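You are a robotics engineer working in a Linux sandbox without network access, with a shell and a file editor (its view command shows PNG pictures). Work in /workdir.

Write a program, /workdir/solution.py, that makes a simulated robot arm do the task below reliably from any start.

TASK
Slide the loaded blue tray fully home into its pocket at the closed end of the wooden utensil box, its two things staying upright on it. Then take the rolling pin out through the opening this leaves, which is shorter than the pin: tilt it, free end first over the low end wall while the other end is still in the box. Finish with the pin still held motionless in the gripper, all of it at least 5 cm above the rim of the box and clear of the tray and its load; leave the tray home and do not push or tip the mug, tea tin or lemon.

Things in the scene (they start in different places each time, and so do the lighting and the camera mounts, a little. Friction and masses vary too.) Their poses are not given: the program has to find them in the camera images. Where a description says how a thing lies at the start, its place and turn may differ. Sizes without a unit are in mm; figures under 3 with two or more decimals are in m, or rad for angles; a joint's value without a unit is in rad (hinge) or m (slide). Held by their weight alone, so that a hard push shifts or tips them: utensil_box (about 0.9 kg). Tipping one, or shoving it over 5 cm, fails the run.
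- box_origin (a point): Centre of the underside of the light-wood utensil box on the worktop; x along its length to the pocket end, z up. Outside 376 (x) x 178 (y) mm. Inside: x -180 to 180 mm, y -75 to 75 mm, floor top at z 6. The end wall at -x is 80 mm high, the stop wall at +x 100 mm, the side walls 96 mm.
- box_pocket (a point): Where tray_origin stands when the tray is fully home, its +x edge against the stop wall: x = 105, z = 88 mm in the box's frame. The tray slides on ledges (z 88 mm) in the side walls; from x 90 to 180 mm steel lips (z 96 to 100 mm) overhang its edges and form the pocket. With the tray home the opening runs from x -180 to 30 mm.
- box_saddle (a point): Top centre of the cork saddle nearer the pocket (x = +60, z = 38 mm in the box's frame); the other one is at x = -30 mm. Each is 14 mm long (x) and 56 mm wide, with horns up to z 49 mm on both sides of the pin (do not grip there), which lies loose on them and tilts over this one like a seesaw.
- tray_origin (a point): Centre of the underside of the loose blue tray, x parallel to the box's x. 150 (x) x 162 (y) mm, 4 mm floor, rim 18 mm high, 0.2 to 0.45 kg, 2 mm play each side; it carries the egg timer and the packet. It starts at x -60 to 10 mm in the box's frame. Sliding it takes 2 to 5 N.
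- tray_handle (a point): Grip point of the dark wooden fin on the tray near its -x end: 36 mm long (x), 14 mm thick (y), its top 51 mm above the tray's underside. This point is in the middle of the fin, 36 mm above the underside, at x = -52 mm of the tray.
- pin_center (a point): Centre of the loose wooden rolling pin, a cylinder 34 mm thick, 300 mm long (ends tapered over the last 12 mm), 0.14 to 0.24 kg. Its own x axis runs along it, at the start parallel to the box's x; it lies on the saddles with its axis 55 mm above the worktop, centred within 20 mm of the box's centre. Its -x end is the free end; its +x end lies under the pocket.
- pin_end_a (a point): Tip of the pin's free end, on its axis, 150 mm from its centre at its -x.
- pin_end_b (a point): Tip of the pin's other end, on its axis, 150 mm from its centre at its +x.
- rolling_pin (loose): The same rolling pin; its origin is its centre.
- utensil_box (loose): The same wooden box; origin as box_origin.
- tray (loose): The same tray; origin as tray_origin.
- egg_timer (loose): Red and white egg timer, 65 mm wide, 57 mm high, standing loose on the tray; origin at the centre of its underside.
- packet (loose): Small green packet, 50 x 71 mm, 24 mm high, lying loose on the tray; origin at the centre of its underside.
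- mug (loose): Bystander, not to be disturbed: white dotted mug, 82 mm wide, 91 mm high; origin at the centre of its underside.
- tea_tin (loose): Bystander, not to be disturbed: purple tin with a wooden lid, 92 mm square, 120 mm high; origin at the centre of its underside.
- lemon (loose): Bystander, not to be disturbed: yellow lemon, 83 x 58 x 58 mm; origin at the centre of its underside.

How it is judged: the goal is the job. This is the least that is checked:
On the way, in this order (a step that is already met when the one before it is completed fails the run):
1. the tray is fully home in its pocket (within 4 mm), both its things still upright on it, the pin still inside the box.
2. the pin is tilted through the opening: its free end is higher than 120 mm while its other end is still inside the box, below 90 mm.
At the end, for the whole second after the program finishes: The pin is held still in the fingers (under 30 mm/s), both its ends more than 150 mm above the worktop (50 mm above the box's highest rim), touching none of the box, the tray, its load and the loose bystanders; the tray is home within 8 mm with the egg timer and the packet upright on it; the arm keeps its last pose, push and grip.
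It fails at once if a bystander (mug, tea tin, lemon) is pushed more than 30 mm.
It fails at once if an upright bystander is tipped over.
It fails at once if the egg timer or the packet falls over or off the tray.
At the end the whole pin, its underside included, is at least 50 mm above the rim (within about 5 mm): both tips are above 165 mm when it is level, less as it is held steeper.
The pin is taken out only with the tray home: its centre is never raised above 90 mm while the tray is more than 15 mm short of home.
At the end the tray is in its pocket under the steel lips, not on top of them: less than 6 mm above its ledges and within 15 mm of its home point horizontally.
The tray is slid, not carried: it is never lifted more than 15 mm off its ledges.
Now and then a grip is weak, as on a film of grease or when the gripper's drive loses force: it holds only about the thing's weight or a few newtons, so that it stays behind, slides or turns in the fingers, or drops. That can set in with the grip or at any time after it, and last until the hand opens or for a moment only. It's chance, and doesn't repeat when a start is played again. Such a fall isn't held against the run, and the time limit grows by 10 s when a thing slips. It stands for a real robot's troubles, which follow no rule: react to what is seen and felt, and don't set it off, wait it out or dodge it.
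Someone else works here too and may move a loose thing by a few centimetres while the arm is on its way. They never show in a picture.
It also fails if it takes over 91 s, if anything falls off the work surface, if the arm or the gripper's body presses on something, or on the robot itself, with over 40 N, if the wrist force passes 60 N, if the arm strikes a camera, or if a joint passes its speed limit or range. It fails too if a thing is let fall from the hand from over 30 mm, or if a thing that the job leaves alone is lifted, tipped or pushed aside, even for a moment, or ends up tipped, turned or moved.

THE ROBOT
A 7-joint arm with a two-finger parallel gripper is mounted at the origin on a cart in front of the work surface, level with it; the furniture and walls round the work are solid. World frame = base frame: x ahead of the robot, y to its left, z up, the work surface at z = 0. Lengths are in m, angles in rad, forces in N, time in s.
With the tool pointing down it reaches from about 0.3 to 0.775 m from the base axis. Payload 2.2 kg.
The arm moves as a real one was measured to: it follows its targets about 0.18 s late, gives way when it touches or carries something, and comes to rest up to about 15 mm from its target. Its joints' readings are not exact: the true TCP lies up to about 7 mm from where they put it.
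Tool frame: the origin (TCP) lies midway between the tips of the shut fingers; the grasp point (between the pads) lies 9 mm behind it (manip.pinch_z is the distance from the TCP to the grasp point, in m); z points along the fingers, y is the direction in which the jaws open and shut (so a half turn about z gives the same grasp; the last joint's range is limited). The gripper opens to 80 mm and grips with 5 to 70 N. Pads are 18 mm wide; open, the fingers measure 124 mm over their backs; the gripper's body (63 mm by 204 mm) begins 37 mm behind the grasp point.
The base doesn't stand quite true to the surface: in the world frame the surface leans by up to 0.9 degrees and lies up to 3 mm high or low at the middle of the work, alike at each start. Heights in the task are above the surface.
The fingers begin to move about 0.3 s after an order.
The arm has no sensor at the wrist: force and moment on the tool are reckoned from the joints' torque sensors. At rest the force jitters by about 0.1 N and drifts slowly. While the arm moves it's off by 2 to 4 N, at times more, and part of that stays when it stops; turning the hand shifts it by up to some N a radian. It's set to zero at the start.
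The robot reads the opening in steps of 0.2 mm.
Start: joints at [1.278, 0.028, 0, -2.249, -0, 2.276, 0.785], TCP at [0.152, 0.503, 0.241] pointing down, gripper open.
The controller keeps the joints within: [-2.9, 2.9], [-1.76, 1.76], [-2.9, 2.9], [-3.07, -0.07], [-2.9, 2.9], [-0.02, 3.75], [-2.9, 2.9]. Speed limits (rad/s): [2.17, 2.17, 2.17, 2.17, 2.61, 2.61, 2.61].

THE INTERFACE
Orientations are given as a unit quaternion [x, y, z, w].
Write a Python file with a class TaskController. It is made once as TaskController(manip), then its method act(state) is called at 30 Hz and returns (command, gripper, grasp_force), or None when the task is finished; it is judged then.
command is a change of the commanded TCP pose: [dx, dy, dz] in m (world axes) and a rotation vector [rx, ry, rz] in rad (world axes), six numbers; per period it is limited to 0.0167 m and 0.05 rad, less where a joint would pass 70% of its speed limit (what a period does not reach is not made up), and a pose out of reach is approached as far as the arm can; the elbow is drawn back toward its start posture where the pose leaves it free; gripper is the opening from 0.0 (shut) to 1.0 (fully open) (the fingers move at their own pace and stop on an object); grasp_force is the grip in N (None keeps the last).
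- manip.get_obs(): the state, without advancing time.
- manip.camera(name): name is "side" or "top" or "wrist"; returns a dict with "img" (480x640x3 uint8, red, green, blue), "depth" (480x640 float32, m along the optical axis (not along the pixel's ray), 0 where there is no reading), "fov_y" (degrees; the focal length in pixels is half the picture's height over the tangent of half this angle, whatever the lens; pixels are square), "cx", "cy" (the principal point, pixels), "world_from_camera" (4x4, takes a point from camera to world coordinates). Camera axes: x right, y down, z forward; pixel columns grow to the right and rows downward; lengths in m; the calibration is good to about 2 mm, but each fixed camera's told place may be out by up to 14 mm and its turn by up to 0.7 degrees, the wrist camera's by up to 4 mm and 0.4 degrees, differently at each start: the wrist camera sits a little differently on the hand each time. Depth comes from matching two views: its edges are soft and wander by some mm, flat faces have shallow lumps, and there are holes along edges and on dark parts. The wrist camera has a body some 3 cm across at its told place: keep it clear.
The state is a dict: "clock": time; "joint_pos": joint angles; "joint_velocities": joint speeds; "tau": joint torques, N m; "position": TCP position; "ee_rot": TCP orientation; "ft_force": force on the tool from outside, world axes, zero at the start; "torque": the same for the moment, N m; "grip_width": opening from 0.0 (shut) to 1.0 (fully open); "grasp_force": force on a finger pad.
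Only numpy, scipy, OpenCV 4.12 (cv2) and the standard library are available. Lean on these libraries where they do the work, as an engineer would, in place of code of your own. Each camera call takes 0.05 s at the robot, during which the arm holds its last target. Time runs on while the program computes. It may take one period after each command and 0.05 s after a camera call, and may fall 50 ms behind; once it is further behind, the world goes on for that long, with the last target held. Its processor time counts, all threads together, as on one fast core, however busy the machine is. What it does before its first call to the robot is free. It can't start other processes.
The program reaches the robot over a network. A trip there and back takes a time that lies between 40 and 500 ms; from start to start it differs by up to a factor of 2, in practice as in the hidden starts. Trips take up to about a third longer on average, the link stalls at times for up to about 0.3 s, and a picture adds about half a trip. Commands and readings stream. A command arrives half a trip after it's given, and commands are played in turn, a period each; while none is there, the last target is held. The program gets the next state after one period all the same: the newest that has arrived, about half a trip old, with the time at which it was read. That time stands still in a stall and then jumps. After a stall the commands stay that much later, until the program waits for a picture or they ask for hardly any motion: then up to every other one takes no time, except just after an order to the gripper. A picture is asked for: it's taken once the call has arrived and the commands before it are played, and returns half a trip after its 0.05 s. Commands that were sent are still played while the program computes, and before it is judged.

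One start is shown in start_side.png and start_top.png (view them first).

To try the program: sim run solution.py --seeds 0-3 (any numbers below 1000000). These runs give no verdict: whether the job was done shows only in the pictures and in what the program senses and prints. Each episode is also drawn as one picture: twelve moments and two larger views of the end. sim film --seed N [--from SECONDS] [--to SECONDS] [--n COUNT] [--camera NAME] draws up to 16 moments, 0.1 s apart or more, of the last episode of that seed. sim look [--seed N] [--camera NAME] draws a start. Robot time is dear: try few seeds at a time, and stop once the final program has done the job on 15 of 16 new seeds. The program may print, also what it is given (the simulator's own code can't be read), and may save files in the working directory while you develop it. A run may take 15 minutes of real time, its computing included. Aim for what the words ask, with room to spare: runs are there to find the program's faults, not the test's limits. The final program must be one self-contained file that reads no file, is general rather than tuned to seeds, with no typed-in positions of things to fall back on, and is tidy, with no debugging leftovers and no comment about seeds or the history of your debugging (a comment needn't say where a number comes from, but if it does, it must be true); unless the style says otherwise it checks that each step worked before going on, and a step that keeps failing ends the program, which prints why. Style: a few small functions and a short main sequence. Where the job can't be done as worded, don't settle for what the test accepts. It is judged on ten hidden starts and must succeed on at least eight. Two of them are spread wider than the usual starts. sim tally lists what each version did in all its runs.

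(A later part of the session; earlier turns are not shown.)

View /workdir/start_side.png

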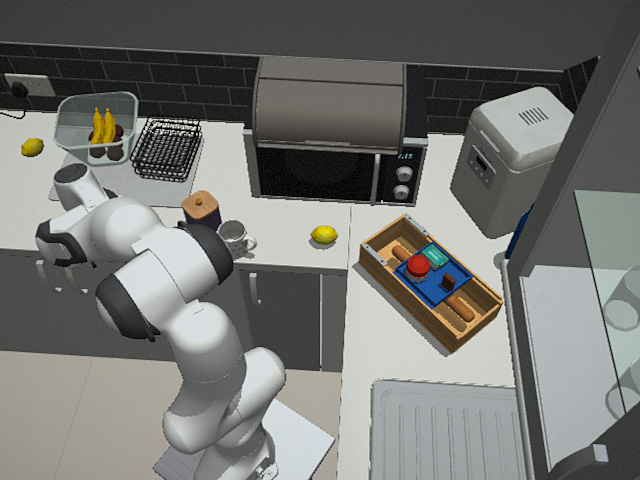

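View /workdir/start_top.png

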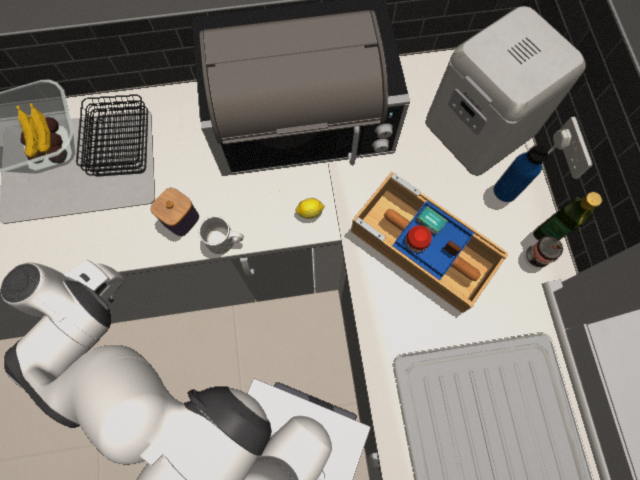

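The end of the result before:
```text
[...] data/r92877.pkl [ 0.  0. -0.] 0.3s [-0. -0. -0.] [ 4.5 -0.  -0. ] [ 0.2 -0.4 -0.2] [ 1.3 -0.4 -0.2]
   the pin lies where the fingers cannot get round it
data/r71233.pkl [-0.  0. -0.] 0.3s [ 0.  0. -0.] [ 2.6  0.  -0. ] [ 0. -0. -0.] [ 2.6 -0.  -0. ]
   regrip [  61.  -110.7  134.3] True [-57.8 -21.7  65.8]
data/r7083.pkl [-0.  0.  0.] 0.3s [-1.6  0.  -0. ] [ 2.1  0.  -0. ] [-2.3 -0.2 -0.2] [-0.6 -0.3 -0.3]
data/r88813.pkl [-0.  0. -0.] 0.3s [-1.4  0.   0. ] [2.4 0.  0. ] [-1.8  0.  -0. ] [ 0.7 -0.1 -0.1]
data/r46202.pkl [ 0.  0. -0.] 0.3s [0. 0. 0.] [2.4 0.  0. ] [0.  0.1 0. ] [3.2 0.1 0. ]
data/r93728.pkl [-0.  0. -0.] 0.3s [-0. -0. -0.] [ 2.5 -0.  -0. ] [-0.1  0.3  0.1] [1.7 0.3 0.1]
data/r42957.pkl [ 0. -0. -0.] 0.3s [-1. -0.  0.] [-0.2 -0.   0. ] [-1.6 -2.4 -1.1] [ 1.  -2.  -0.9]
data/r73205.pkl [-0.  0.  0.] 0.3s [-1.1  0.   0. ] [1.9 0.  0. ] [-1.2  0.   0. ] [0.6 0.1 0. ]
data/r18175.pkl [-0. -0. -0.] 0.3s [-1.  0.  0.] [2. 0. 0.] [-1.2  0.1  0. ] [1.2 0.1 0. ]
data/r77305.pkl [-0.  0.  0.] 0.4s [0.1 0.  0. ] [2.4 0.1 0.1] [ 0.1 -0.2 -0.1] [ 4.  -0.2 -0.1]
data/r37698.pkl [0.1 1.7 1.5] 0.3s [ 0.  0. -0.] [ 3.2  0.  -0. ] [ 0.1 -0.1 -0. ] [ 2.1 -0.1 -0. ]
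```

```bash
cd /workdir; mk(){ (cat solution.py hook.py inj.py; echo "AT,DUR,WID,MASK=$2"; echo "$3") > dev$1.py; sim run dev$1.py --seeds $1 | grep -v "find_box_r\|camera_err"; }
NUDGE='
_cam=_M.camera
def _c(s,n):
    c=dict(_cam(s,n));k=len(_L["pics"])
    if k in(1,3):c["world_from_camera"]=pose((-.02,.025,0))@c["world_from_camera"]
    if k==7:c["world_from_camera"]=pose((-.008,-.025,0))@c["world_from_camera"]
    return c
_M.camera=_c'
mk 10 10.5,99,0.,True;  mk 12 12,.5,.5,True; mk 20 1,99,0.,False "$NUDGE"; python3 judge.py 3
```

View /workdir/m.png

```text
seed 10: ran (65.6 s, 0.63 s of it while the program computed)
  peaks (forces smoothed over 0.04 s; joint_speed as a share of its limit): {'wrist_N': 11.17, 'joint_speed': 0.33}
  printed:
      5.5 find_box [ 640.9 -113.6    0.1] tilt 0.65 yaw 63.30 roll -0.42
      5.5 find_tray_edge -80.3
      7.7 find_box [ 641.3 -110.6   -0.8] tilt 0.48 yaw 63.24 roll -0.42
      7.7 find_tray_edge -80.1
     17.4 find_box [ 641.3 -112.1   -0.1] tilt 0.56 yaw 63.33 roll -0.47
     17.4 find_tray_edge 30.1
     17.4 find_pin [170.6  -0.1  54.6] tilt -0.02 yaw 0.09 roll -0.01
     23.7 find_held_pin [247.6  -6.7  -3.1] tilt 0.15 yaw -1.76 roll -0.00
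     26.7 find_held_pin [247.9  -6.9   0.1] tilt -0.61 yaw -1.83 roll -0.10
     32.1 find_held_pin [247.9  -7.3  -0.4] tilt -0.50 yaw -1.93 roll -0.10
     34.4 find_held_pin [247.9  -7.   -1.2] tilt -0.45 yaw -1.78 roll -0.10
     37.2 find_held_pin [194.3  -0.2 154.4] tilt -38.72 yaw -0.41 roll -0.27
    Backing off: the pin turned in the fingers (165 mm at its tip)
     37.9 find_held_pin [194.4  -0.3 154.2] tilt -38.71 yaw -0.40 roll -0.26
     47.2 find_box [650.7 -95.7  -0.1] tilt 0.59 yaw 63.41 roll -0.50
     47.2 find_tray_edge 29.2
     47.2 find_pin [-48.3  -2.1  19.2] tilt 31.08 yaw 0.61 roll -0.28
     54.4 find_held_pin [128.3  -1.2  68.3] tilt -31.23 yaw -0.98 roll -0.31
     55.6 find_held_pin [128.3  -1.4  69.4] tilt -31.61 yaw -0.99 roll -0.35
     58.0 find_held_pin [128.6  -0.9  68.9] tilt -31.49 yaw -0.89 roll -0.31
     60.1 find_held_pin [129.4  -1.6  67.7] tilt -31.12 yaw -0.90 roll -0.31
     63.0 find_held_pin [129.1  -0.7  69.2] tilt -31.35 yaw -0.76 roll -0.28
    END 62.6 w 32.7 /workdir/data/r92877.pkl
seed 10 drawn, picture: /workdir/pics/film_22_10.png
1 run
seed 12: ran (59.78 s, 0.67 s of it while the program computed)
  peaks (forces smoothed over 0.04 s; joint_speed as a share of its limit): {'wrist_N': 4.81, 'joint_speed': 0.39}
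  printed:
      5.8 find_box [ 627.  -165.4   -0.2] tilt 0.68 yaw 61.67 roll -0.42
      5.8 find_tray_edge -109.3
      8.2 find_box [ 628.9 -162.6   -0.5] tilt 0.28 yaw 61.25 roll -0.61
      8.2 find_tray_edge -109.3
     18.5 find_box [ 627.3 -164.    -0.5] tilt 0.62 yaw 61.73 roll -0.46
     18.5 find_tray_edge 30.2
     18.5 find_pin [156.8   0.1  54.6] tilt -0.01 yaw 0.05 roll 0.00
     25.0 find_held_pin [233.9  -6.4  -3. ] tilt 0.09 yaw -1.84 roll -0.04
     27.8 find_held_pin [233.9  -6.1  -0.9] tilt -0.44 yaw -1.73 roll -0.04
     33.2 find_held_pin [233.9  -6.8   0.1] tilt -0.65 yaw -1.93 roll -0.04
     35.3 find_held_pin [233.9  -6.8  -1.1] tilt -0.53 yaw -1.91 roll -0.04
     38.3 find_held_pin [162.1  -1.8 226.7] tilt -57.80 yaw -1.99 roll -0.50
    Backing off: the pin turned in the fingers (239 mm at its tip)
     42.8 find_box [ 628.2 -165.2   -0.2] tilt 0.63 yaw 61.61 roll -0.54
     42.8 find_tray_edge 30.2
     42.8 find_pin [  60.8 -111.4  134.6] tilt -21.94 yaw -37.08 roll 0.05
     51.7 find_held_pin [144.2   1.3 -70.8] tilt 22.51 yaw 0.15 roll 0.11
     53.2 find_held_pin [144.7   1.8 -71.7] tilt 22.81 yaw 0.35 roll 0.06
     56.9 find_held_pin [145.6   1.3 -71.3] tilt 22.45 yaw 0.05 roll 0.17
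    END 56.4 w 32.7 /workdir/data/r71233.pkl
seed 12 drawn, picture: /workdir/pics/film_23_12.png
1 run
seed 20: ran (83.28 s, 0.91 s of it while the program computed)
  peaks (forces smoothed over 0.04 s; joint_speed as a share of its limit): {'wrist_N': 4.78, 'joint_speed': 0.36}
  printed:
      5.8 find_box [ 631.3 -158.4    0.1] tilt 0.99 yaw 70.69 roll -0.35
      5.8 find_tray_edge -105.8
      8.2 find_box [ 652.8 -179.2   -0.5] tilt 0.62 yaw 70.76 roll -0.55
      8.2 find_tray_edge -105.2
    Backing off: the tray was moved
     11.3 find_box [ 651.9 -183.8   -0.3] tilt 1.00 yaw 70.64 roll -0.40
     11.3 find_tray_edge -105.1
     13.7 find_box [ 652.7 -180.    -1.4] tilt 0.74 yaw 70.54 roll -0.49
     13.7 find_tray_edge -105.2
     25.1 find_box [ 643.7 -206.8   -0.6] tilt 0.98 yaw 70.69 roll -0.39
     25.1 find_tray_edge 29.8
     25.1 find_pin [171.8  -0.5  54.5] tilt -0.02 yaw -0.04 roll 0.00
    Backing off: the pin, the tray or the box was moved
     31.0 find_box [ 651.5 -184.1   -0.9] tilt 1.02 yaw 70.64 roll -0.38
     31.0 find_tray_edge 29.2
     31.0 find_pin [168.6   0.9  54.6] tilt -0.08 yaw 0.31 roll 0.02
     38.2 find_held_pin [247.1  -5.3  -3. ] tilt 0.05 yaw -1.49 roll -0.14
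    Backing off: the grip went weak
     38.9 find_held_pin [247.1  -5.8  -3. ] tilt 0.04 yaw -1.63 roll -0.14
     43.3 find_box [ 651.9 -183.7   -0.4] tilt 1.01 yaw 70.70 roll -0.41
     43.3 find_tray_edge 30.0
     43.3 find_pin [172.2   2.2  54.7] tilt -0.05 yaw 1.15 roll -0.00
     51.8 find_held_pin [250.6 -15.1  -5.1] tilt 0.45 yaw -3.72 roll 0.10
    Backing off: the grip went weak
     53.6 find_held_pin [251.5  -3.4   3.2] tilt -1.18 yaw -1.18 roll 0.02
     58.3 find_box [ 652.5 -183.8   -0.3] tilt 1.00 yaw 70.82 roll -0.41
     58.3 find_tray_edge 30.1
     58.3 find_pin [158.9  -0.6  54.5] tilt -0.05 yaw 0.48 roll 0.00
     66.8 find_held_pin [237.1 -16.2  -4.7] tilt 0.55 yaw -4.21 roll 0.04
     69.8 find_held_pin [237.4 -16.6   0.2] tilt -0.67 yaw -4.30 roll -0.18
     75.3 find_held_pin [237.6 -15.7   4.4] tilt -1.69 yaw -4.22 roll -0.40
     77.3 find_held_pin [237.6 -16.3   2.4] tilt -1.35 yaw -4.33 roll -0.40
     80.5 find_held_pin [237.7 -15.6   3.7] tilt -1.43 yaw -4.06 roll -0.40
    END 79.8 w 33.2 /workdir/data/r15814.pkl
seed 20 drawn, picture: /workdir/pics/film_24_20.png
1 run
data/r92877.pkl boxmove [ 9.8 17.9] things [97.2 24.6] cab [56.1 42.1] grip [-95.9  -0.5  51. ] yaw -0.0 pin y6.1 yaw 1.7
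     gaps tray/saddle/wall [   7.4 -252.1    0. ] a_max 384 end b [  6.3  -2.5 193.2]
data/r71233.pkl boxmove [1.3 0.1] things [34.2 51. ] cab [27.8 41.1] grip [-76.4  -0.1  50.9] yaw 0.3 pin y7.6 yaw 2.2
     gaps tray/saddle/wall [-318.1 -283.8    0. ] a_max 370 end b [  62.2 -110.4  303.2]
data/r15814.pkl boxmove [ 21.2 -25.3] things [ 0.  36.4] cab [46.3 76.1] grip [-78.5  -1.   50.2] yaw 0.3 pin y5.4 yaw 1.8
     gaps tray/saddle/wall [-200.4   -6.3   12.8] a_max 285 end b [  4.6  -2.1 185. ]
```

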